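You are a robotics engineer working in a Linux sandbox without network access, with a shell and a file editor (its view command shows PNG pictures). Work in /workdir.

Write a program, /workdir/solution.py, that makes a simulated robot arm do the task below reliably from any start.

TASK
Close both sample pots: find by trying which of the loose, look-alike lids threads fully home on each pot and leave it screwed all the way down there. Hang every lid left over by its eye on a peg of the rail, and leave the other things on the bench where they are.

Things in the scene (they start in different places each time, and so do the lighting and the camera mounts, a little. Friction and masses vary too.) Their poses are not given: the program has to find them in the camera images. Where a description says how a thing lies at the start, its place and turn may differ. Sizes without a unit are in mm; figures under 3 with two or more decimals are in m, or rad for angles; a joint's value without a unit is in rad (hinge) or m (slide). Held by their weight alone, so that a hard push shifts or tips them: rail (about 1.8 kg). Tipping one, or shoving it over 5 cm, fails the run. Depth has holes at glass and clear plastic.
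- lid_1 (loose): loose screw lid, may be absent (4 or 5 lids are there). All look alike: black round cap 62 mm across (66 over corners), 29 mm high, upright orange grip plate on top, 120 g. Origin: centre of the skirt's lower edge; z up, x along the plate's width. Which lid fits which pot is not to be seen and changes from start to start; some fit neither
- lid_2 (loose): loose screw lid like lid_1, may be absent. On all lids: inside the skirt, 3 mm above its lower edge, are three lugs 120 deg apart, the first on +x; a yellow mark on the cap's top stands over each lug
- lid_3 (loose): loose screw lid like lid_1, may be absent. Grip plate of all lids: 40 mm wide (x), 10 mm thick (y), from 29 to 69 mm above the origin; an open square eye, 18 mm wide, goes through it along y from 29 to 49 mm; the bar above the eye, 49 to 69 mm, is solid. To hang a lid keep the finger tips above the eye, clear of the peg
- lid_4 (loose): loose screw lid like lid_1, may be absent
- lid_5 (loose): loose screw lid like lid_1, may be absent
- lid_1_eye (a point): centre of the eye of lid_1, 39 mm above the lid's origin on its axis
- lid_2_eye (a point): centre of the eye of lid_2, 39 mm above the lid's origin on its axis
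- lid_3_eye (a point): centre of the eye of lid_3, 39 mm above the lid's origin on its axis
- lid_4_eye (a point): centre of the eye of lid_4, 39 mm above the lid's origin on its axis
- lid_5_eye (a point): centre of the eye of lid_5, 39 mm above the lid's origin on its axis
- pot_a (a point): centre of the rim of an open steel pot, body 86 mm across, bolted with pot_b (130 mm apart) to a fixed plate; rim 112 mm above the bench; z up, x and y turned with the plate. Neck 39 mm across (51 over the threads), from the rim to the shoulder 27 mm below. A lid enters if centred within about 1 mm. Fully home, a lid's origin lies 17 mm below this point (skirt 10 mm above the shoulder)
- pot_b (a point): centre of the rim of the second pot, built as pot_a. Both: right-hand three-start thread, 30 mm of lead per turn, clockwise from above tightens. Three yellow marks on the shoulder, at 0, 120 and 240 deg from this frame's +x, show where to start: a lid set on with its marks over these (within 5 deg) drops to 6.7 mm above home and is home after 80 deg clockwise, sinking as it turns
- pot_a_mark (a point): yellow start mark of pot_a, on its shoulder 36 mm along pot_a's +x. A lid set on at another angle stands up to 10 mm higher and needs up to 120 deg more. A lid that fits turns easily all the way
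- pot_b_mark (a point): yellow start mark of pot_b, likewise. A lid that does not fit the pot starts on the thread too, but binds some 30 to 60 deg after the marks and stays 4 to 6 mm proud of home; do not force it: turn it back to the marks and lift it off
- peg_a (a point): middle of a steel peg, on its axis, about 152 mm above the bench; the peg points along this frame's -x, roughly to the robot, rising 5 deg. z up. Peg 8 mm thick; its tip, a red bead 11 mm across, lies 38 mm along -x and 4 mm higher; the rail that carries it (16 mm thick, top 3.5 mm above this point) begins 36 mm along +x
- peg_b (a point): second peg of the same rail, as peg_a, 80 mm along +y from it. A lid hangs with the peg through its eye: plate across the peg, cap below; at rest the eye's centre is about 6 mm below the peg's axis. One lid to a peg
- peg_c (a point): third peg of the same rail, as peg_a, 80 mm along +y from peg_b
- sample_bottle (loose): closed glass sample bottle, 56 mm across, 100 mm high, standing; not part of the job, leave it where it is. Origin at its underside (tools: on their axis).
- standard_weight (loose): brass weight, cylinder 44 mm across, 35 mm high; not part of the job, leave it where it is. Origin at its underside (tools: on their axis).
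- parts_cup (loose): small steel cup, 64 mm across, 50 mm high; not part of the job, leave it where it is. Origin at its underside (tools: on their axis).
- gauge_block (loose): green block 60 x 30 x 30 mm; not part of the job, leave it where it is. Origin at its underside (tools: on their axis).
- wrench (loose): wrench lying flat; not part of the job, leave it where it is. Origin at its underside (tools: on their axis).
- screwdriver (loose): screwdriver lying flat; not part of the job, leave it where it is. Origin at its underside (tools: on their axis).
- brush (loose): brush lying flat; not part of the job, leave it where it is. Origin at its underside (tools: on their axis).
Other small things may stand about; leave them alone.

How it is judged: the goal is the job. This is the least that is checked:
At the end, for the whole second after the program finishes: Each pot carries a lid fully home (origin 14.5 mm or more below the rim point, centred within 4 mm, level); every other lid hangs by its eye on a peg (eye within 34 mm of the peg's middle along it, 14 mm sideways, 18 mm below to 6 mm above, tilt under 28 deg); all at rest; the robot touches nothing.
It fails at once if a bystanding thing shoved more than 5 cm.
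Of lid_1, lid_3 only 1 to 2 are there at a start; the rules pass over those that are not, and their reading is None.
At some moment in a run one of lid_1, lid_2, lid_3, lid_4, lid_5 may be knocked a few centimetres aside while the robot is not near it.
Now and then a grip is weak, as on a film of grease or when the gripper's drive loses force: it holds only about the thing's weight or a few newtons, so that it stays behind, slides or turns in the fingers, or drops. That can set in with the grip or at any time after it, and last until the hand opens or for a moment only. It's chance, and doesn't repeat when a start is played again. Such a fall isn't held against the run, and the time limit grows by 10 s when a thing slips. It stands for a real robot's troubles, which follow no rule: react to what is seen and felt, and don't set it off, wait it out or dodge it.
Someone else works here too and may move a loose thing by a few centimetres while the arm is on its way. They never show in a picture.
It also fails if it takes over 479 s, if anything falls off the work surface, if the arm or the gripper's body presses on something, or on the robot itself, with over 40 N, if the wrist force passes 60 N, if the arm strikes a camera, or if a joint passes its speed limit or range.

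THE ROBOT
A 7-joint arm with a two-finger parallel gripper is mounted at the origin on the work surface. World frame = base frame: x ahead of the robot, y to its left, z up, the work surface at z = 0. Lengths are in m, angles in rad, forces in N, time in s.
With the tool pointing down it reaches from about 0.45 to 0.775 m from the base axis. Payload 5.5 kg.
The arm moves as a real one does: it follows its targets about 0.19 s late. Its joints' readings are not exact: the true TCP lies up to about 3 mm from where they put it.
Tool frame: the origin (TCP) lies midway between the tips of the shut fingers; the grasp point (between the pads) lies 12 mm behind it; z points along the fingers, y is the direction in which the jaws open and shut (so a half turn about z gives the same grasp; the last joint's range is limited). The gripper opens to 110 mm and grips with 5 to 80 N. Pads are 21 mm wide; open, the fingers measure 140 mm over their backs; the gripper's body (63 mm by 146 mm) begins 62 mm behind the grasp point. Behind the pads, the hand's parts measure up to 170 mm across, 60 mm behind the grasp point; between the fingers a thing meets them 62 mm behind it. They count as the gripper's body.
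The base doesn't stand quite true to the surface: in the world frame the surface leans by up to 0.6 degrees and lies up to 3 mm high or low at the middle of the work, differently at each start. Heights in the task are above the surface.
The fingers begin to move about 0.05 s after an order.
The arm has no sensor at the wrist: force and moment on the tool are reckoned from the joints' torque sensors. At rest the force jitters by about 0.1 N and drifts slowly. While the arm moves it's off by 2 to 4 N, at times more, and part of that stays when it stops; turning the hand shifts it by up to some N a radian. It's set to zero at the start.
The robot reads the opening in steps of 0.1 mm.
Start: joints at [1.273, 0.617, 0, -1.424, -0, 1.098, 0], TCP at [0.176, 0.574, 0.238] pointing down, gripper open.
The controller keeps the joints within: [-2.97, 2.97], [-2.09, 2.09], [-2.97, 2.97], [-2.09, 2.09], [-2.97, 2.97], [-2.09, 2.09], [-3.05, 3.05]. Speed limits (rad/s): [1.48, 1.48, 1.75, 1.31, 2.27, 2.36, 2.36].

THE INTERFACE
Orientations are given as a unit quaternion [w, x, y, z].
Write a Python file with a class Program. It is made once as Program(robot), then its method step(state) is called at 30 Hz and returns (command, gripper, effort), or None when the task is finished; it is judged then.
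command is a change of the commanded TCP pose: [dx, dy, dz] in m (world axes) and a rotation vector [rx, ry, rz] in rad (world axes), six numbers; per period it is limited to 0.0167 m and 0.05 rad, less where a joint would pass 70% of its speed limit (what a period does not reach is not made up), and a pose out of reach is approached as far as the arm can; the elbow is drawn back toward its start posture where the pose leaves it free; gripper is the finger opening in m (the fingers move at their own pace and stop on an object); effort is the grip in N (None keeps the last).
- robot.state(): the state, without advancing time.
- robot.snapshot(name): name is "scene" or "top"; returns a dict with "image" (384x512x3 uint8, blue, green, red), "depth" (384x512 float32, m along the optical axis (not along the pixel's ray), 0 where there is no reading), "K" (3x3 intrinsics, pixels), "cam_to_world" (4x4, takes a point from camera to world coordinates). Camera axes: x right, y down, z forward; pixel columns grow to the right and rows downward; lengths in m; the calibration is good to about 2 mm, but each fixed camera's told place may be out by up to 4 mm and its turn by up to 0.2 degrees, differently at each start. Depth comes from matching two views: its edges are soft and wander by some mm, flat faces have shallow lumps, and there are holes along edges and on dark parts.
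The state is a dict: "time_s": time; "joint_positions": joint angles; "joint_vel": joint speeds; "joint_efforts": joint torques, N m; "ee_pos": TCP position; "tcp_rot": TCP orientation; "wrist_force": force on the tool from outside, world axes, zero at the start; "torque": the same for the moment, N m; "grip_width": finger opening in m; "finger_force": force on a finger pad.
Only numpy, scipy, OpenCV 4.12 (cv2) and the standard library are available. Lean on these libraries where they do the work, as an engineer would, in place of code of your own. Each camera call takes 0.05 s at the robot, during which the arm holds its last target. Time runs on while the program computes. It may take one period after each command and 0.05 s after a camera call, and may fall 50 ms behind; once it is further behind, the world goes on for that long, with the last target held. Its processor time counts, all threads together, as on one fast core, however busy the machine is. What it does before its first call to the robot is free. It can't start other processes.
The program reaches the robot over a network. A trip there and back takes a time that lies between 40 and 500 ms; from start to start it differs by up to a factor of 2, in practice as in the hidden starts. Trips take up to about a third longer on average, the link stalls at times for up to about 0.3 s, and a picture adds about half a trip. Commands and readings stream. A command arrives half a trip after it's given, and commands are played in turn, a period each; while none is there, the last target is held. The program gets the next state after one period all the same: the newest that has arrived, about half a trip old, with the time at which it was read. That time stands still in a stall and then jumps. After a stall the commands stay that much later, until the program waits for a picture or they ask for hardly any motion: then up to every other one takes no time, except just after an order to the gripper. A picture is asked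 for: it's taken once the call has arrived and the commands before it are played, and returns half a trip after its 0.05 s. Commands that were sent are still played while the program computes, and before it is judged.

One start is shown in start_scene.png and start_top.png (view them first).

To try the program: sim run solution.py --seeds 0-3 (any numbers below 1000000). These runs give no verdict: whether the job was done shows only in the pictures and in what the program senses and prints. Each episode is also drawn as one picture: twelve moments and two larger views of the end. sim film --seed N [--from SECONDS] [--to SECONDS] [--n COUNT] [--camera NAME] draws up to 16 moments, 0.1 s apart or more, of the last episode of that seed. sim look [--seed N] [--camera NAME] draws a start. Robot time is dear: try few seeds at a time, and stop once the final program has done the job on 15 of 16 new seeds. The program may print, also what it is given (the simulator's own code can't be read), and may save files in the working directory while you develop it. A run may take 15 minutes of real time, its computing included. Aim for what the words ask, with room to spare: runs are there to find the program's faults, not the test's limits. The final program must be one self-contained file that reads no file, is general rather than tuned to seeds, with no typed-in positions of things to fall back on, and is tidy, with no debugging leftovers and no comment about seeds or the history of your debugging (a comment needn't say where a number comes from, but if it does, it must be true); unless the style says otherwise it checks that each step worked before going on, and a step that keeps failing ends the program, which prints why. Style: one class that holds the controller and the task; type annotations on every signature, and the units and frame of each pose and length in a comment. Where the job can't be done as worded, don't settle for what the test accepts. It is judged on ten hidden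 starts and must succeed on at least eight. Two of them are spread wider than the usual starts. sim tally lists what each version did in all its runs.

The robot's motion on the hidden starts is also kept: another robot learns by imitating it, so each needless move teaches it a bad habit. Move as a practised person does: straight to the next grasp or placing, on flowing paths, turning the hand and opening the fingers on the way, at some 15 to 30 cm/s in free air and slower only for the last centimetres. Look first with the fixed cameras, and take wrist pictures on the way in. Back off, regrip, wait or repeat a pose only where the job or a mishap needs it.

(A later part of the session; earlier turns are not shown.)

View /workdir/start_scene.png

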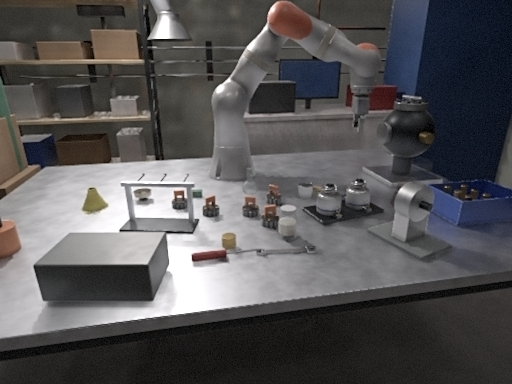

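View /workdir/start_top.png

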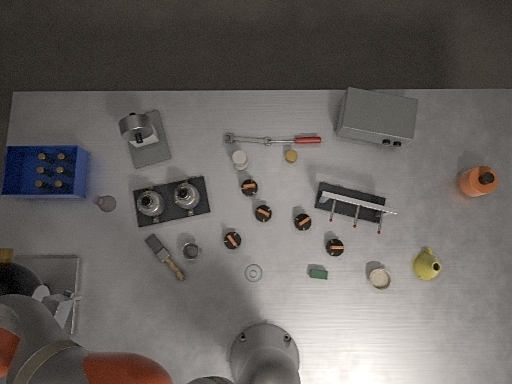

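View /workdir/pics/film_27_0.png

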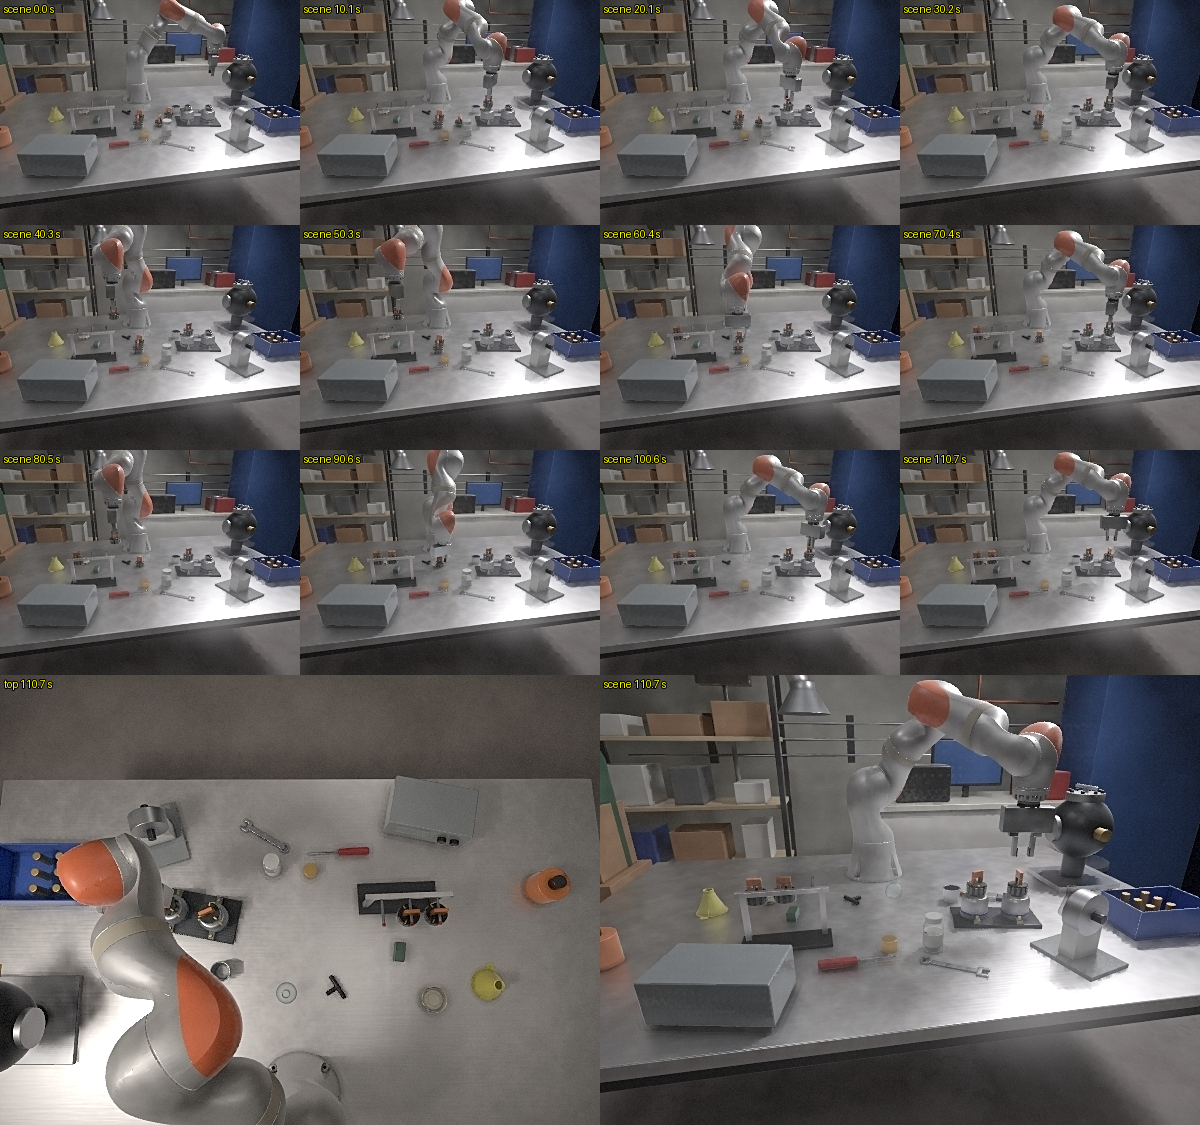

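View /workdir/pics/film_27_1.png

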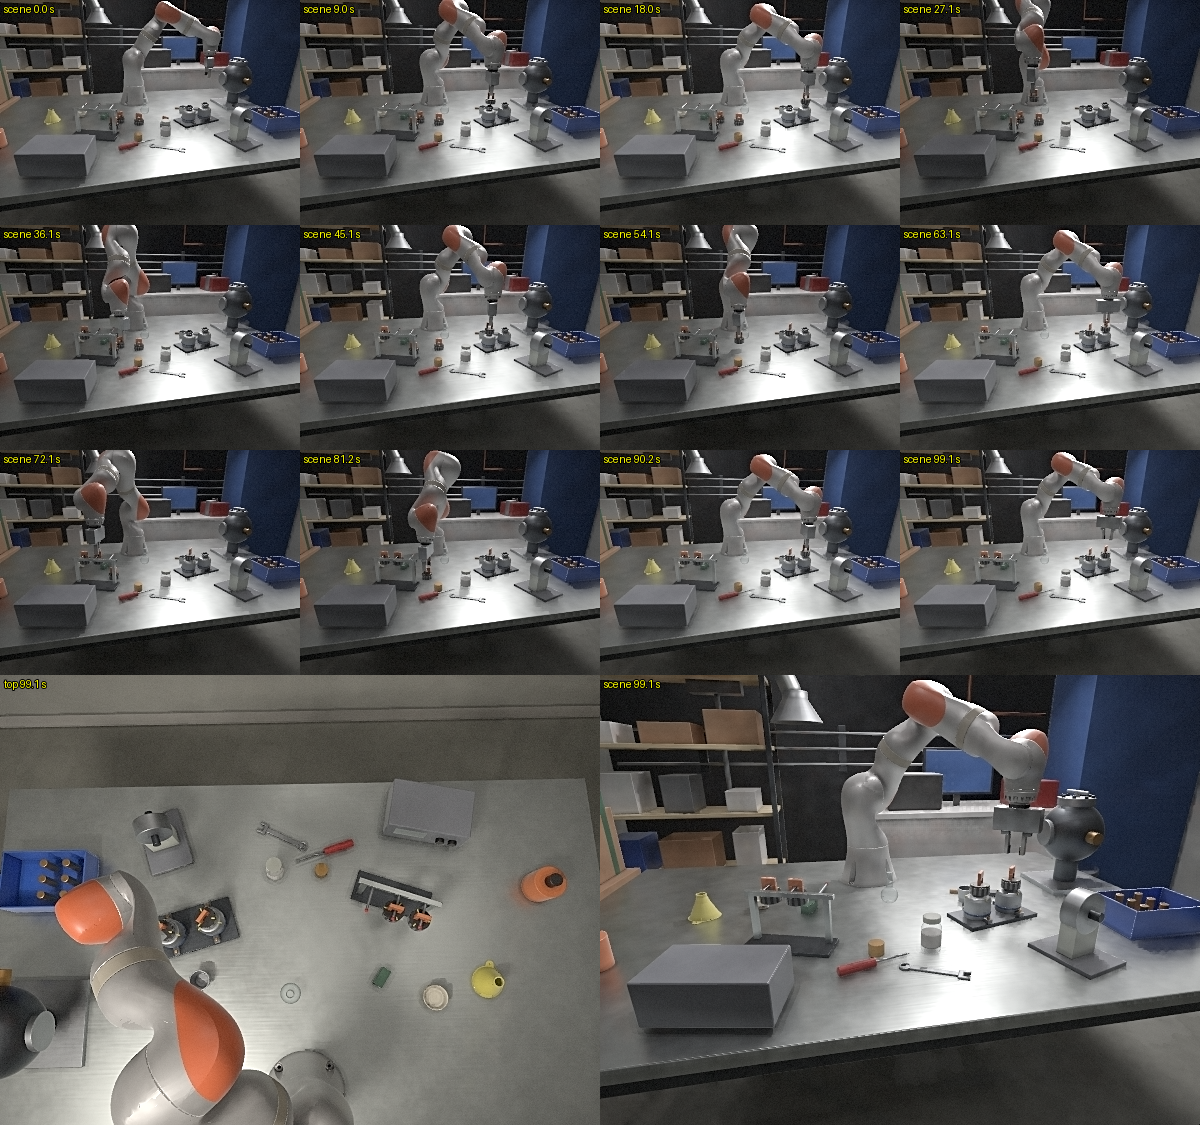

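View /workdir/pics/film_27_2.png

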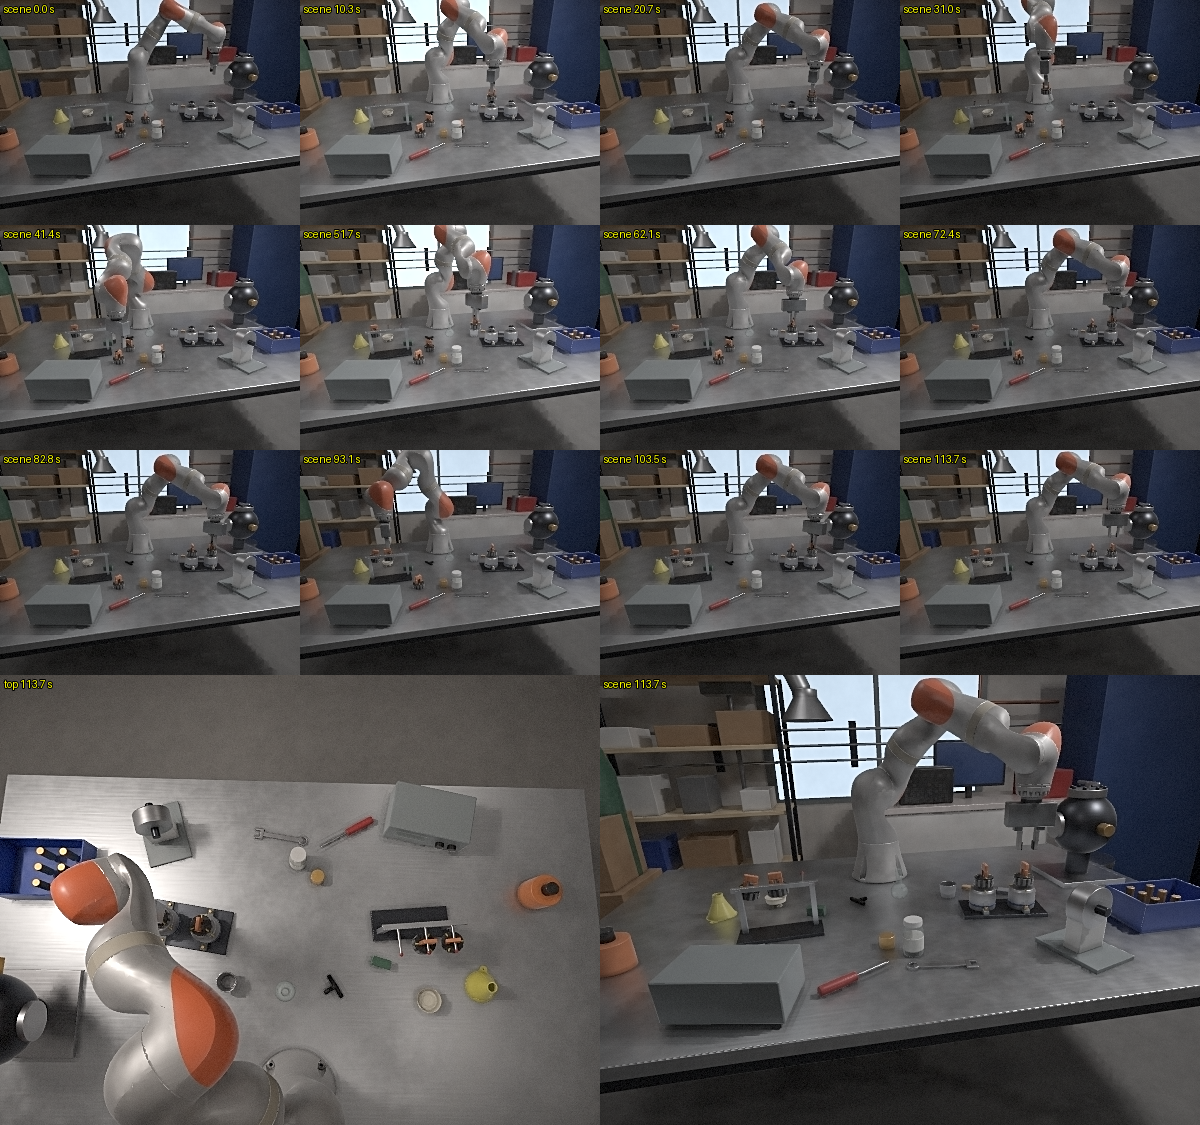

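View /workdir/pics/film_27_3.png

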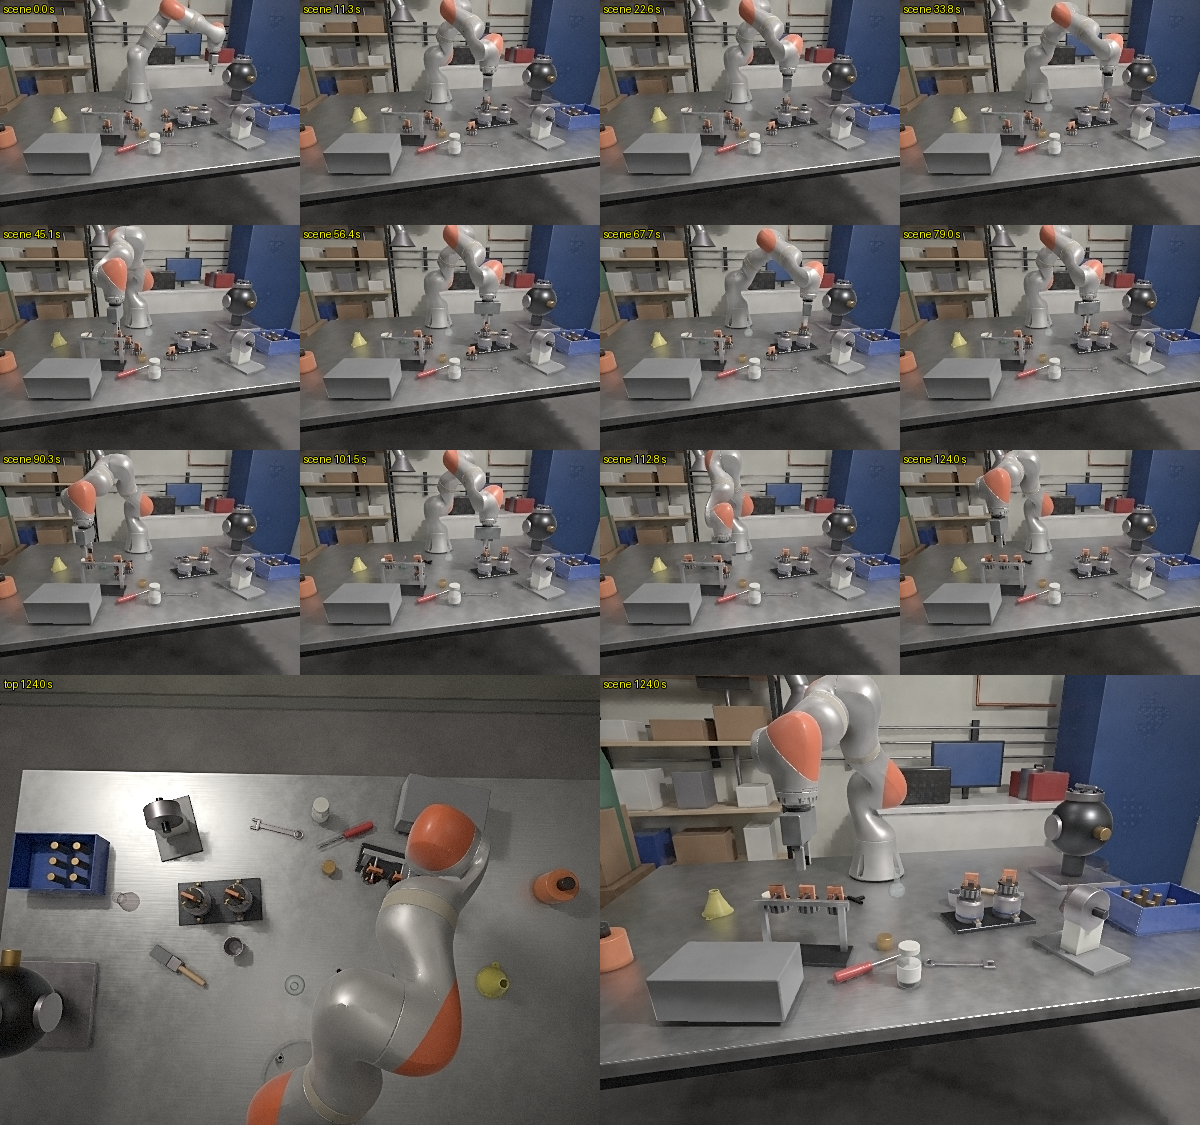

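```bash
cd /workdir && cat show.py; python3 show.py runs/9_542.pkl 3 all 69.5 77; python3 show.py runs/8_497.pkl 3 all 75.5 80
```

```bash
cd /workdir && cat t7.py; cat t8.py; cat v1.py; cat replay.py
```

```text
import pickle,sys,numpy as np
from scipy.spatial.transform import Rotation as Ro
log,pics=pickle.load(open(sys.argv[1],'rb'))[:2];n=int(sys.argv[2]);tags=sys.argv[3].split(',') if len(sys.argv)>3 else None
t0,t1=(float(sys.argv[4]),float(sys.argv[5])) if len(sys.argv)>4 else (0,1e9)
f=lambda a,p=1,w=6:' '.join(f'{x:{w}.{p}f}' for x in a)
for i,(tag,c,st) in enumerate(log):
    if i%n or (tags and tags!=['all'] and tag not in tags) or not t0<st['time_s']<t1: continue
    M=Ro.from_quat(st['tcp_rot'],scalar_first=True).as_matrix();psi=np.arctan2(-M[1,0],-M[0,0])
    print(f"{tag[:7]:7}{st['time_s']:6.2f} c",f(c[:3]*1e3),f([c[3]*57.3]),'e',f((st['ee_pos']-c[:3])*1e3,2),f([((psi-c[3]+np.pi)%(2*np.pi)-np.pi)*57.3],1,5),'F',f(st['wrist_force'],1,5),'M',f(st['torque']-np.cross([0,0,-.168],st['wrist_force']),2,5),f"g {st['grip_width']*1e3:.1f} {st['finger_force']:.0f}")
seat    69.58 c  553.7  390.3  161.3   53.8 e   0.19  -0.09   1.80   0.0 F   0.5  -0.8  -0.2 M  0.03  0.12  0.03 g 9.7 40
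seat    69.67 c  553.7  390.3  161.1   53.8 e   0.19  -0.10   1.80   0.0 F   0.3  -0.8  -0.3 M  0.02  0.11  0.03 g 9.7 40
seat    69.78 c  553.7  390.3  160.8   53.8 e   0.20  -0.10   1.80   0.0 F   0.4  -0.7  -0.4 M  0.03  0.11  0.04 g 9.7 40
seat    69.87 c  553.7  390.3  160.5   53.8 e   0.19  -0.09   1.80   0.0 F   0.7  -0.7  -0.5 M  0.03  0.11  0.05 g 9.7 40
seat    69.97 c  553.7  390.3  160.2   53.8 e   0.12  -0.05   1.80   0.0 F   0.8  -0.8  -0.4 M  0.01  0.08  0.04 g 9.7 40
seat    70.07 c  553.7  390.3  159.9   53.8 e   0.05  -0.03   1.80   0.0 F   1.1  -0.8  -0.6 M  0.01  0.04  0.04 g 9.7 40
seat    70.18 c  553.7  390.3  159.7   53.8 e   0.01  -0.01   1.80   0.0 F   1.5  -1.0  -0.6 M  0.00  0.04  0.04 g 9.7 40
seat    70.28 c  553.7  390.3  159.5   53.8 e  -0.01   0.00   1.80   0.0 F   1.4  -1.1  -0.6 M -0.00  0.02  0.03 g 9.7 40
seat    70.38 c  553.7  390.3  159.2   53.8 e  -0.06   0.01   1.80   0.0 F   1.7  -1.1  -0.5 M -0.00  0.02  0.04 g 9.7 40
seat    70.47 c  553.7  390.3  158.9   53.8 e  -0.05   0.00   1.80   0.0 F   1.8  -0.8  -0.4 M -0.01  0.01  0.05 g 9.7 40
seat    70.58 c  553.7  390.3  158.6   53.8 e  -0.05   0.01   1.80   0.0 F   1.8  -0.8  -0.3 M -0.03 -0.00  0.06 g 9.7 40
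seat    70.68 c  553.7  390.3  158.2   53.8 e  -0.03   0.02   1.80   0.0 F   1.8  -0.4   1.8 M -0.01  0.02  0.04 g 9.7 40
seat    70.76 c  553.7  390.3  158.0   53.8 e   0.01   0.08   1.80   0.0 F   1.9   0.0   2.6 M -0.00  0.03  0.04 g 9.7 40
seat    70.87 c  553.7  390.3  157.7   53.8 e   0.03   0.15   1.80   0.0 F   1.9   0.1   3.9 M  0.02  0.04  0.02 g 9.7 40
screw   70.97 c  553.7  390.3  158.9   52.7 e   0.08   0.18   0.39   1.1 F   1.9   0.1   4.8 M  0.03  0.04  0.01 g 9.7 40
screw   71.08 c  553.7  390.3  158.5   49.6 e   0.10   0.18   0.50   4.2 F   2.0  -0.1   5.0 M  0.06  0.04  0.00 g 9.7 40
screw   71.17 c  553.7  390.3  158.0   46.4 e   0.09   0.16   0.67   7.4 F   1.9  -0.2   5.1 M  0.06  0.06  0.01 g 9.7 40
screw   71.28 c  553.7  390.3  157.5   43.3 e   0.10   0.14   0.89  10.5 F   1.7  -0.3   5.2 M  0.04  0.05  0.00 g 9.9 40
screw   71.38 c  553.7  390.3  157.0   40.1 e   0.03   0.12   1.39  13.6 F   1.6  -0.2   2.2 M  0.06  0.05  0.04 g 9.9 40
screw   71.47 c  553.7  390.3  156.9   37.0 e  -0.02   0.05   1.67  16.0 F   1.5  -0.6  -0.1 M  0.06  0.02  0.05 g 9.9 40
screw   71.58 c  553.7  390.3  156.7   33.8 e  -0.03   0.03   1.79  17.1 F   1.4  -0.3  -0.6 M  0.05  0.01  0.06 g 9.9 40
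screw   71.67 c  553.7  390.4  156.3   30.7 e  -0.03  -0.00   1.83  17.5 F   1.9  -0.6  -0.6 M  0.06  0.03  0.08 g 9.9 40
screw   71.77 c  553.7  390.4  155.9   27.5 e   0.01  -0.02   1.85  17.9 F   2.8  -1.4   0.7 M  0.04  0.01  0.08 g 9.9 40
screw   71.88 c  553.7  390.4  155.6   24.4 e   0.05  -0.02   1.77  17.7 F   2.7  -1.9   3.4 M  0.07  0.05  0.11 g 9.9 40
screw   71.98 c  553.7  390.4  155.5   21.2 e   0.06   0.01   1.71  17.6 F   2.3  -2.5   4.5 M  0.04  0.06  0.11 g 9.9 40
screw   72.08 c  553.7  390.4  155.2   18.1 e   0.02   0.03   1.71  17.7 F   2.2  -2.6   4.6 M  0.03  0.08  0.14 g 9.9 40
screw   72.17 c  553.7  390.4  154.9   14.9 e  -0.01   0.06   1.74  18.0 F   2.5  -1.8   4.4 M  0.05  0.07  0.18 g 9.9 40
screw   72.28 c  553.7  390.4  154.6   11.8 e  -0.01   0.09   1.75  18.0 F   2.4  -1.4   4.1 M  0.08  0.09  0.19 g 9.9 40
screw   72.37 c  553.6  390.4  154.3    8.6 e  -0.01   0.10   1.77  18.3 F   2.6  -1.7   4.2 M  0.08  0.08  0.19 g 9.9 40
screw   72.47 c  553.6  390.4  154.1    5.5 e   0.00   0.10   1.74  18.0 F   3.6  -1.9   4.6 M  0.05  0.06  0.24 g 9.9 40
screw   72.58 c  553.6  390.4  153.8    2.3 e  -0.00   0.10   1.74  18.0 F   3.5  -2.9   4.4 M  0.05  0.03  0.26 g 9.9 40
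screw   72.67 c  553.6  390.4  153.5   -0.8 e  -0.02   0.06   1.74  18.0 F   2.7  -3.7   4.4 M -0.02  0.01  0.26 g 9.9 40
screw   72.78 c  553.6  390.4  153.2   -4.0 e  -0.03   0.02   1.72  17.8 F   2.8  -4.3   4.5 M -0.06  0.02  0.29 g 9.9 40
screw   72.88 c  553.6  390.4  152.8   -7.1 e  -0.04  -0.02   1.74  17.8 F   2.7  -4.0   3.6 M -0.06  0.00  0.28 g 9.9 40
screw   72.97 c  553.6  390.4  152.6  -10.3 e   0.01  -0.02   1.76  18.0 F   3.7  -4.6   3.7 M -0.03 -0.00  0.32 g 9.9 40
screw   73.07 c  553.7  390.4  152.4  -13.4 e   0.04  -0.03   1.78  18.3 F   4.1  -5.1   4.1 M -0.11 -0.00  0.38 g 9.9 40
screw   73.17 c  553.7  390.4  152.1  -16.6 e   0.08  -0.06   1.75  18.0 F   4.3  -5.7   4.4 M -0.14 -0.02  0.48 g 9.9 40
screw   73.27 c  553.7  390.5  151.9  -19.7 e   0.11  -0.11   1.68  18.3 F   4.4  -6.8   5.2 M -0.21  0.01  0.58 g 9.9 40
screw   73.38 c  553.7  390.5  151.9  -22.9 e   0.13  -0.16   1.31  18.0 F   4.2  -8.2   4.2 M -0.18 -0.00  0.72 g 9.9 40
screw   73.47 c  553.7  390.5  151.9  -26.0 e   0.13  -0.16   1.02  18.0 F   4.0  -8.9   4.9 M -0.21 -0.01  0.87 g 10.0 40
screw   73.58 c  553.7  390.5  151.9  -29.2 e   0.08  -0.21   0.74  18.0 F   3.6 -10.0   3.7 M -0.20 -0.01  0.98 g 10.3 40
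regrip  73.67 c  553.7  390.5  151.9  -30.2 e   0.05  -0.21   0.47  15.9 F   3.8  -9.8   3.4 M -0.21  0.00  1.07 g 10.9 40
regrip  73.78 c  553.7  390.5  152.0  -30.1 e   0.05  -0.23   0.21  12.6 F   4.3  -9.8   3.5 M -0.23  0.03  1.13 g 11.4 40
regrip  73.87 c  553.7  390.5  152.3  -28.5 e   0.06  -0.30  -0.24   8.1 F   4.3 -11.1   2.0 M -0.21 -0.03  1.13 g 11.7 40
regrip  73.97 c  553.7  390.5  152.9  -25.6 e   0.12  -0.35  -0.88   1.9 F   4.5 -11.6   1.1 M -0.21 -0.08  1.14 g 11.9 41
regrip  74.08 c  553.7  390.5  153.4  -22.8 e   0.06  -0.27  -1.51  -4.3 F   2.7  -7.8   0.7 M -0.04 -0.02  0.36 g 16.7 0
regrip  74.17 c  553.7  390.5  154.0  -19.9 e   0.01  -0.02  -2.06  -8.9 F   3.1  -7.8   0.8 M -0.05  0.02  0.37 g 23.7 0
regrip  74.28 c  553.7  390.5  154.6  -17.0 e  -0.01  -0.01  -2.60 -12.5 F   2.9  -8.0   0.5 M -0.04  0.00  0.38 g 24.9 0
regrip  74.38 c  553.7  390.5  155.1  -14.2 e  -0.03  -0.01  -3.00 -14.7 F   2.7  -8.2   0.3 M -0.03 -0.00  0.37 g 25.0 0
regrip  74.38 c  553.7  390.5  155.7  -11.3 e  -0.02  -0.02  -3.54 -17.4 F   2.8  -8.2   0.3 M -0.02  0.01  0.37 g 25.0 0
regrip  74.58 c  553.7  390.5  156.3   -8.5 e  -0.03  -0.02  -3.22 -15.9 F   2.9  -7.2   1.0 M -0.06  0.02  0.35 g 25.0 0
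regrip  74.68 c  553.7  390.5  156.8   -5.6 e  -0.03  -0.03  -3.25 -16.1 F   3.3  -7.5   0.4 M -0.04  0.01  0.36 g 25.0 0
regrip  74.78 c  553.7  390.5  157.4   -2.8 e   0.00  -0.04  -3.46 -17.3 F   3.2  -7.0   0.2 M -0.03  0.00  0.32 g 25.0 0
regrip  74.88 c  553.7  390.5  157.6   -1.7 e  -0.02  -0.02  -3.38 -16.9 F   3.3  -6.6  -0.1 M -0.02 -0.01  0.30 g 25.0 0
regrip  74.97 c  553.7  390.5  157.6   -1.6 e  -0.03  -0.01  -3.00 -14.9 F   3.3  -6.3  -0.9 M  0.03 -0.03  0.30 g 25.0 0
regrip  75.07 c  553.7  390.5  157.6   -1.6 e  -0.02  -0.01  -2.48 -12.3 F   3.6  -5.6  -1.3 M  0.03 -0.04  0.29 g 25.0 0
regrip  75.17 c  553.7  390.5  157.6   -1.6 e  -0.02  -0.02  -1.89  -9.3 F   4.2  -5.3  -1.5 M  0.06 -0.03  0.30 g 25.0 0
regrip  75.26 c  553.7  390.5  157.6   -1.6 e  -0.03  -0.02  -1.43  -7.0 F   3.9  -5.0  -1.6 M  0.05 -0.05  0.28 g 25.0 0
regrip  75.38 c  553.7  390.5  157.6   -1.6 e  -0.02  -0.01  -0.78  -3.8 F   3.7  -4.7  -1.3 M  0.04 -0.03  0.26 g 25.0 0
regrip  75.47 c  553.7  390.5  157.6   -1.6 e  -0.01  -0.02  -0.35  -1.7 F   3.5  -4.4  -1.7 M  0.06 -0.05  0.25 g 25.0 0
unscrew 75.58 c  553.7  390.5  157.6   -0.6 e   0.00  -0.01  -0.12  -1.6 F   3.8  -4.5  -1.5 M  0.06 -0.03  0.24 g 25.0 0
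unscrew 75.68 c  553.7  390.5  157.6    2.4 e  -0.01  -0.02  -0.05  -4.2 F   3.9  -4.7  -1.2 M  0.05 -0.01  0.25 g 25.0 0
unscrew 75.78 c  553.7  390.5  157.6    7.4 e  -0.02  -0.03  -0.02  -9.1 F   5.3 -15.7   1.7 M -0.65 -0.53  0.18 g 15.9 6
unscrew 75.88 c  553.7  390.5  157.6   13.1 e  -0.27   0.55   0.22 -14.7 F   0.1   0.7   5.7 M  0.32  0.11  0.14 g 10.2 19
unscrew 75.97 c  553.7  390.5  157.6   18.9 e  -0.31   0.61   0.31 -20.4 F  -0.6   0.2   6.3 M  0.27  0.29  0.34 g 9.9 20
unscrew 76.08 c  553.7  390.5  157.6   24.6 e  -0.30   0.55   0.32 -26.1 F  -0.6   0.1   6.3 M  0.28  0.29  0.32 g 9.9 20
unscrew 76.18 c  553.7  390.5  158.1   30.3 e  -0.31   0.57  -0.12 -31.3 F  -0.6   0.4   6.2 M  0.31  0.26  0.19 g 9.9 20
unscrew 76.28 c  553.7  390.5  158.5   36.1 e  -0.33   0.60  -0.57 -35.2 F  -1.0   0.8   7.1 M  0.33  0.27  0.07 g 10.0 20
unscrew 76.38 c  553.8  390.5  159.0   41.8 e  -0.30   0.54  -1.01 -37.4 F  -0.2  -0.1   9.0 M  0.27  0.33  0.11 g 9.9 20
unscrew 76.48 c  553.8  390.5  159.5   47.4 e  -0.26   0.42  -1.48 -38.2 F  -0.2  -1.0   8.9 M  0.23  0.38  0.10 g 9.9 20
unscrew 76.58 c  553.8  390.5  159.8   51.5 e  -0.12   0.31  -1.84 -37.4 F   1.5  -1.4   7.6 M  0.22  0.29  0.03 g 9.9 20
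unscrew 76.68 c  553.8  390.5  160.0   53.5 e  -0.16   0.29  -1.98 -33.4 F  -0.3  -0.8   8.7 M  0.16  0.32  0.03 g 9.9 20
unscrew 76.78 c  553.8  390.5  160.0   53.8 e  -0.16   0.25  -1.85 -28.0 F  -0.5  -0.5   6.0 M  0.14  0.29  0.01 g 9.9 20
unscrew 76.88 c  553.8  390.5  160.0   53.8 e  -0.14   0.17  -1.63 -22.3 F   0.8  -0.4   2.4 M  0.13  0.12  0.02 g 9.9 20
seat    75.52 c  505.6  419.1  159.2  116.0 e  -0.09  -0.07   1.80  -0.0 F  -1.1   1.7   1.2 M -0.57  0.13 -0.17 g 9.9 21
seat    75.62 c  505.6  419.1  158.9  116.0 e  -0.09  -0.07   1.80  -0.0 F  -1.4   1.7   1.2 M -0.58  0.09 -0.17 g 9.9 21
seat    75.70 c  505.6  419.1  158.6  116.0 e  -0.09  -0.08   1.80  -0.0 F  -1.3   1.6   1.3 M -0.56  0.11 -0.17 g 9.9 21
seat    75.81 c  505.6  419.1  158.3  116.0 e  -0.09  -0.07   1.80  -0.0 F  -1.4   1.5   1.3 M -0.53  0.10 -0.16 g 9.9 21
seat    75.92 c  505.6  419.1  157.9  116.0 e  -0.08  -0.07   1.80  -0.0 F  -1.2   1.3   1.5 M -0.49  0.16 -0.15 g 9.9 21
seat    76.02 c  505.6  419.1  157.6  116.0 e  -0.09  -0.08   1.80  -0.0 F  -1.4   1.1   1.6 M -0.45  0.12 -0.14 g 9.9 21
seat    76.12 c  505.6  419.1  157.3  116.0 e  -0.09  -0.07   1.80  -0.0 F  -1.3   1.3   1.7 M -0.48  0.14 -0.14 g 9.9 21
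seat    76.22 c  505.6  419.1  157.0  116.0 e  -0.09  -0.05   1.80   0.0 F  -1.1   1.5   2.6 M -0.49  0.17 -0.14 g 9.9 21
seat    76.32 c  505.6  419.1  156.8  116.0 e  -0.05   0.01   1.80   0.0 F  -1.2   2.0   4.3 M -0.48  0.16 -0.15 g 9.9 21
seat    76.42 c  505.6  419.1  157.7  116.0 e  -0.04   0.04   0.58   0.0 F  -1.3   2.0   4.4 M -0.48  0.19 -0.16 g 9.9 21
screw   76.53 c  505.6  419.1  157.4  112.9 e  -0.04   0.04   0.51   3.2 F  -1.3   1.9   4.2 M -0.46  0.20 -0.14 g 9.9 21
screw   76.62 c  505.6  419.1  156.9  109.7 e  -0.05   0.04   0.71   6.3 F  -1.5   1.9   4.2 M -0.45  0.18 -0.15 g 9.9 21
screw   76.72 c  505.6  419.1  156.4  106.6 e  -0.04   0.03   0.87   9.5 F  -1.5   1.8   4.2 M -0.48  0.18 -0.15 g 9.9 21
screw   76.82 c  505.6  419.1  155.9  103.4 e  -0.05   0.02   1.14  12.6 F  -1.6   1.7   3.9 M -0.48  0.15 -0.15 g 9.9 21
screw   76.92 c  505.6  419.1  155.6  100.3 e  -0.11  -0.04   1.62  15.6 F  -1.7   1.3   1.4 M -0.47  0.14 -0.13 g 9.9 21
screw   77.00 c  505.6  419.1  155.5   97.1 e  -0.11  -0.09   1.82  17.7 F  -1.5   0.8   1.0 M -0.41  0.13 -0.11 g 9.9 21
screw   77.11 c  505.6  419.1  155.2   94.0 e  -0.12  -0.11   1.89  18.3 F  -1.8   0.7   0.4 M -0.35  0.05 -0.10 g 9.9 21
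screw   77.21 c  505.6  419.2  154.8   90.8 e  -0.16  -0.17   1.91  18.6 F  -1.4   0.3   0.8 M -0.21  0.22 -0.04 g 9.9 21
screw   77.33 c  505.6  419.3  154.4   87.7 e  -0.13  -0.24   1.84  18.2 F  -0.9  -0.2   2.8 M -0.14  0.32 -0.02 g 9.9 21
screw   77.42 c  505.6  419.4  154.1   84.5 e  -0.07  -0.37   1.83  18.5 F  -1.0  -0.1   3.6 M -0.21  0.39 -0.03 g 9.9 21
screw   77.52 c  505.5  419.6  153.9   81.4 e  -0.05  -0.47   1.83  18.5 F  -1.7  -0.2   3.7 M -0.19  0.36 -0.02 g 9.9 21
screw   77.62 c  505.4  419.7  153.6   78.2 e   0.01  -0.60   1.83  18.6 F  -1.4  -0.6   3.5 M -0.08  0.45  0.01 g 9.9 21
screw   77.72 c  505.3  419.9  153.3   75.1 e   0.10  -0.71   1.83  18.6 F  -1.7  -0.6   3.5 M -0.03  0.43  0.02 g 9.9 21
screw   77.83 c  505.2  420.0  152.9   71.9 e   0.20  -0.78   1.81  18.3 F  -1.9   0.1   3.6 M -0.12  0.47 -0.03 g 9.9 21
screw   77.90 c  505.2  420.2  152.6   68.8 e   0.25  -0.84   1.88  19.1 F  -1.8  -0.1   3.4 M -0.07  0.37 -0.01 g 9.9 21
screw   78.02 c  505.1  420.3  152.3   65.6 e   0.29  -0.89   1.86  18.6 F  -1.7  -0.5   2.2 M  0.03  0.21  0.01 g 9.9 21
screw   78.12 c  505.1  420.5  152.0   62.5 e   0.25  -0.96   1.88  18.6 F  -2.1  -0.4   1.8 M  0.04  0.05  0.03 g 9.9 21
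screw   78.22 c  505.2  420.8  151.7   59.3 e   0.14  -1.06   1.89  18.6 F  -1.2  -1.2   1.5 M  0.22  0.18  0.09 g 9.9 21
screw   78.32 c  505.1  421.1  151.4   56.2 e   0.08  -1.22   1.88  18.6 F  -0.8  -2.3   1.6 M  0.45  0.26  0.17 g 9.9 21
screw   78.42 c  505.1  421.5  151.0   53.0 e   0.04  -1.42   1.86  18.3 F  -0.0  -2.4   1.6 M  0.42  0.26  0.16 g 9.9 21
screw   78.51 c  505.1  421.8  150.8   49.9 e   0.06  -1.66   1.84  18.8 F   0.8  -2.5   1.1 M  0.35  0.21  0.17 g 9.9 21
screw   78.62 c  505.1  422.2  150.8   46.7 e   0.09  -1.88   1.51  18.6 F   0.9  -3.2   1.4 M  0.37  0.02  0.26 g 9.9 21
screw   78.72 c  505.2  422.5  150.8   43.6 e   0.06  -2.02   1.22  18.6 F   1.2  -3.0   1.1 M  0.17 -0.15  0.31 g 9.9 21
screw   78.82 c  505.3  422.8  150.8   40.4 e   0.05  -2.08   0.94  18.6 F   2.6  -3.3   1.5 M  0.11 -0.07  0.37 g 10.0 21
screw   78.92 c  505.4  423.1  150.8   37.3 e   0.05  -2.06   0.57  18.3 F   5.2  -5.1   1.0 M  0.03 -0.03  0.28 g 9.9 39
screw   79.02 c  505.5  423.2  150.8   34.1 e   0.07  -2.13   0.40  18.5 F   3.8  -7.8   5.7 M -0.08 -0.11  0.56 g 10.0 40
screw   79.10 c  505.6  423.4  150.8   31.0 e  -0.02  -2.10   0.29  19.1 F   3.5  -9.9   6.4 M -0.16 -0.26  0.83 g 10.3 41
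regrip  79.22 c  505.7  423.5  150.8   28.9 e   0.08  -2.01   0.22  17.5 F   5.2 -12.0   4.5 M -0.26 -0.44  0.94 g 10.6 41
regrip  79.32 c  505.7  423.5  150.8   28.9 e   0.27  -1.87   0.12  14.3 F   7.2 -13.6   2.3 M -0.24 -0.44  0.93 g 10.6 41
regrip  79.42 c  505.7  423.5  151.0   29.9 e   0.38  -1.75  -0.17  10.2 F   7.0 -15.0   1.0 M -0.23 -0.60  1.02 g 10.7 42
regrip  79.52 c  505.7  423.5  151.5   32.5 e   0.46  -1.64  -0.79   4.3 F   7.1 -15.4  -1.0 M -0.40 -0.57  0.98 g 10.7 42
regrip  79.62 c  505.7  423.5  152.1   35.4 e   0.49  -1.52  -1.43  -1.7 F   5.7 -16.0  -0.9 M -0.42 -0.73  1.11 g 10.9 42
regrip  79.72 c  505.7  423.5  152.7   38.3 e   0.05  -0.33  -1.90  -7.2 F  -0.6  -0.5  -0.4 M  0.14 -0.11  0.05 g 21.2 0
regrip  79.82 c  505.7  423.5  153.2   41.1 e  -0.03  -0.03  -2.44 -11.3 F  -0.2  -1.4  -0.2 M  0.29 -0.04  0.06 g 24.6 0
regrip  79.92 c  505.7  423.5  153.8   44.0 e  -0.03  -0.02  -2.93 -14.3 F  -0.3  -1.5  -0.6 M  0.27 -0.07  0.06 g 24.9 0
```

```text
import pickle,numpy as np,sys,cv2,solution as S
from itertools import groupby
rows=[]
for nm in sys.argv[1:]:
    log,pics=pickle.load(open(f'runs/{nm}.pkl','rb'))
    for i in range(1,len(log)):
        if log[i][0]=='leave' and log[i-1][0]=='hang':
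            c=log[i][1];d=S.heading(c[3]+np.pi/2);d*=np.sign(d[0]);lat=np.array([-d[1],d[0]]);R=S.orientation(c);P=[]
            for tag,_,st in log[i-130:i+10]:
                a=(st['ee_pos'][:2]-c[:2])@d*1e3+32
                r=(S.Rotation.from_quat(st['tcp_rot'],scalar_first=True)*R.inv()).as_rotvec()
                if a>-53 and abs((st['ee_pos'][:2]-c[:2])@lat)<.006: P.append([a,-st['wrist_force'][:2]@d,st['wrist_force'][2],r[:2]@lat*1e4,r[:2]@d*1e4])
            P=np.array(P);im=np.full((220,450,3),255,'u1');P[:,1:3]-=P[np.argmax(P[:,0]>-50),1:3]
            for y in range(-6,7,2): cv2.line(im,(0,110-y*15),(450,110-y*15),(220,220,220) if y else (120,120,120))
            for a in(-38,-10,0): cv2.line(im,((a+55)*5,0),((a+55)*5,220),(200,200,200))
            for k,col in zip((1,2,3,4),((255,0,0),(0,160,0),(0,0,255),(200,0,200))): cv2.polylines(im,[np.c_[(P[:,0]+55)*5,110-P[:,k]*15].astype('i4')],False,col)
            cv2.putText(im,f"{nm} {log[i][2]['time_s']:.0f}",(2,14),0,.5,(0,0,0));rows.append(im)
rows+=[rows[0]*0]*(-len(rows)%4);cv2.imwrite('pics/z.png',np.vstack([np.hstack(rows[k:k+4]) for k in range(0,len(rows),4)]))
from replay import *
import time
from solution import *
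for nm in sys.argv[1:]:
    p,log,pics=boot(nm);print(nm,p.rail_shift,p.pot_shift)
    for n,t,c,x in pics:
        st=[s for _,_,s in log if s['time_s']>t+.15]
        if not st: continue
        st=st[0]
        if n=='top':
            h=relief(x)[1];b=box((0.015, 0.05), (0.012, 0.024), (0, 0), 0.004);o=[]
            for k in range(3):
                hh=sample(h,project(x,place(p.bench,p.rail,np.vstack([b,b*[1,-1,1]])+[0,BEADS[k,1],HUNG_LEVEL+CAP_TOP])),0);o.append(f'{np.mean(hh>.1):.2f}/{np.mean(hh==0):.2f}')
            print('        top',round(t),o)
        if not(n=='scene' and c[2]>.16 and t>1 and st['grip_width']<.013 and not(nm=='6_497' and t>90)): continue
        d=st['ee_pos']-c[:3];rail=c[1]<0
        cands=[place(p.bench,p.rail,b-.052*PEG_AXIS-[0,0,EYE]) for b in BEADS] if rail else [p.rim(k,.02) for k in (0,1)]
        o=min(cands,key=lambda q:np.linalg.norm(q[:2]-c[:2]))+d;level=c[2]+d[2]-GRIP_HEIGHT-bench_height(p.bench,o);pose=np.r_[o[:2]+level*p.bench[:2],c[3]]
        sh=p.rail_shift if rail else p.pot_shift;t0=time.time()
        r=held_lid_shift(x,p.backdrop,p.bench,pose,level,sh,[place(p.bench,p.rail,q) for q in (*BEAD_PARTS,*PEG_PARTS,BAR)] if rail else [])
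        eye=place(p.bench,pose,[0,0,level+EYE]);side=np.r_[heading(azimuth(eye-x['cam_to_world'][:3,3])-np.pi/2),0]
        rates=np.column_stack([project(x,eye+1e-3*d)-project(x,eye) for d in (side,UP[:3])])
        print('  ',round(t),'rail' if rail else 'pot ',None if r is None else np.linalg.solve(rates,r-sh).round(1),round(time.time()-t0,2))
import pickle,cv2,sys,numpy as np,solution as S
T=[]
for nm in sys.argv[1:]:
  log,pics=pickle.load(open(f'runs/{nm}.pkl','rb'));k0=0
  for n,t,c,x in pics:
    w=[s['grip_width'] for _,_,s in log if s['time_s']<=t+.6][-1]
    if n=='scene' and c[2]>.15 and t>1 and w<.013 and not(nm=='6_497' and t>90):
        uv=S.project(x,c[:3]-[0,0,.014]);k=np.round(uv).astype(int)-18
        im=S.cut(x['image'],k,np.array([36,36]));ti=cv2.cvtColor(np.clip(S.cut(S.tint(x),k,np.array([36,24]))*700,0,255).astype('u1'),cv2.COLOR_GRAY2BGR)
        im=cv2.resize(np.vstack([im,ti]),None,fx=6,fy=6,interpolation=cv2.INTER_NEAREST);cv2.putText(im,f'{nm} {t:.0f}',(2,14),0,.5,(0,255,0));T.append(im)
T+=[0*T[0]]*(-len(T)%8);cv2.imwrite('pics/z.png',np.vstack([np.hstack(T[k:k+8]) for k in range(0,len(T),8)]))
import pickle,numpy as np,solution as S,sys
np.set_printoptions(precision=3,suppress=True,linewidth=170)
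def boot(name):
    log,pics=pickle.load(open(f'runs/{name}.pkl','rb'))
    class Rob:
        def snapshot(s,n): return [p for p in pics if p[0]==n][0][3]
        def state(s): return log[0][2]
    p=S.Program(Rob());p.state=log[0][2];p.adopt_measured_pose();p.survey();return p,log,pics
```

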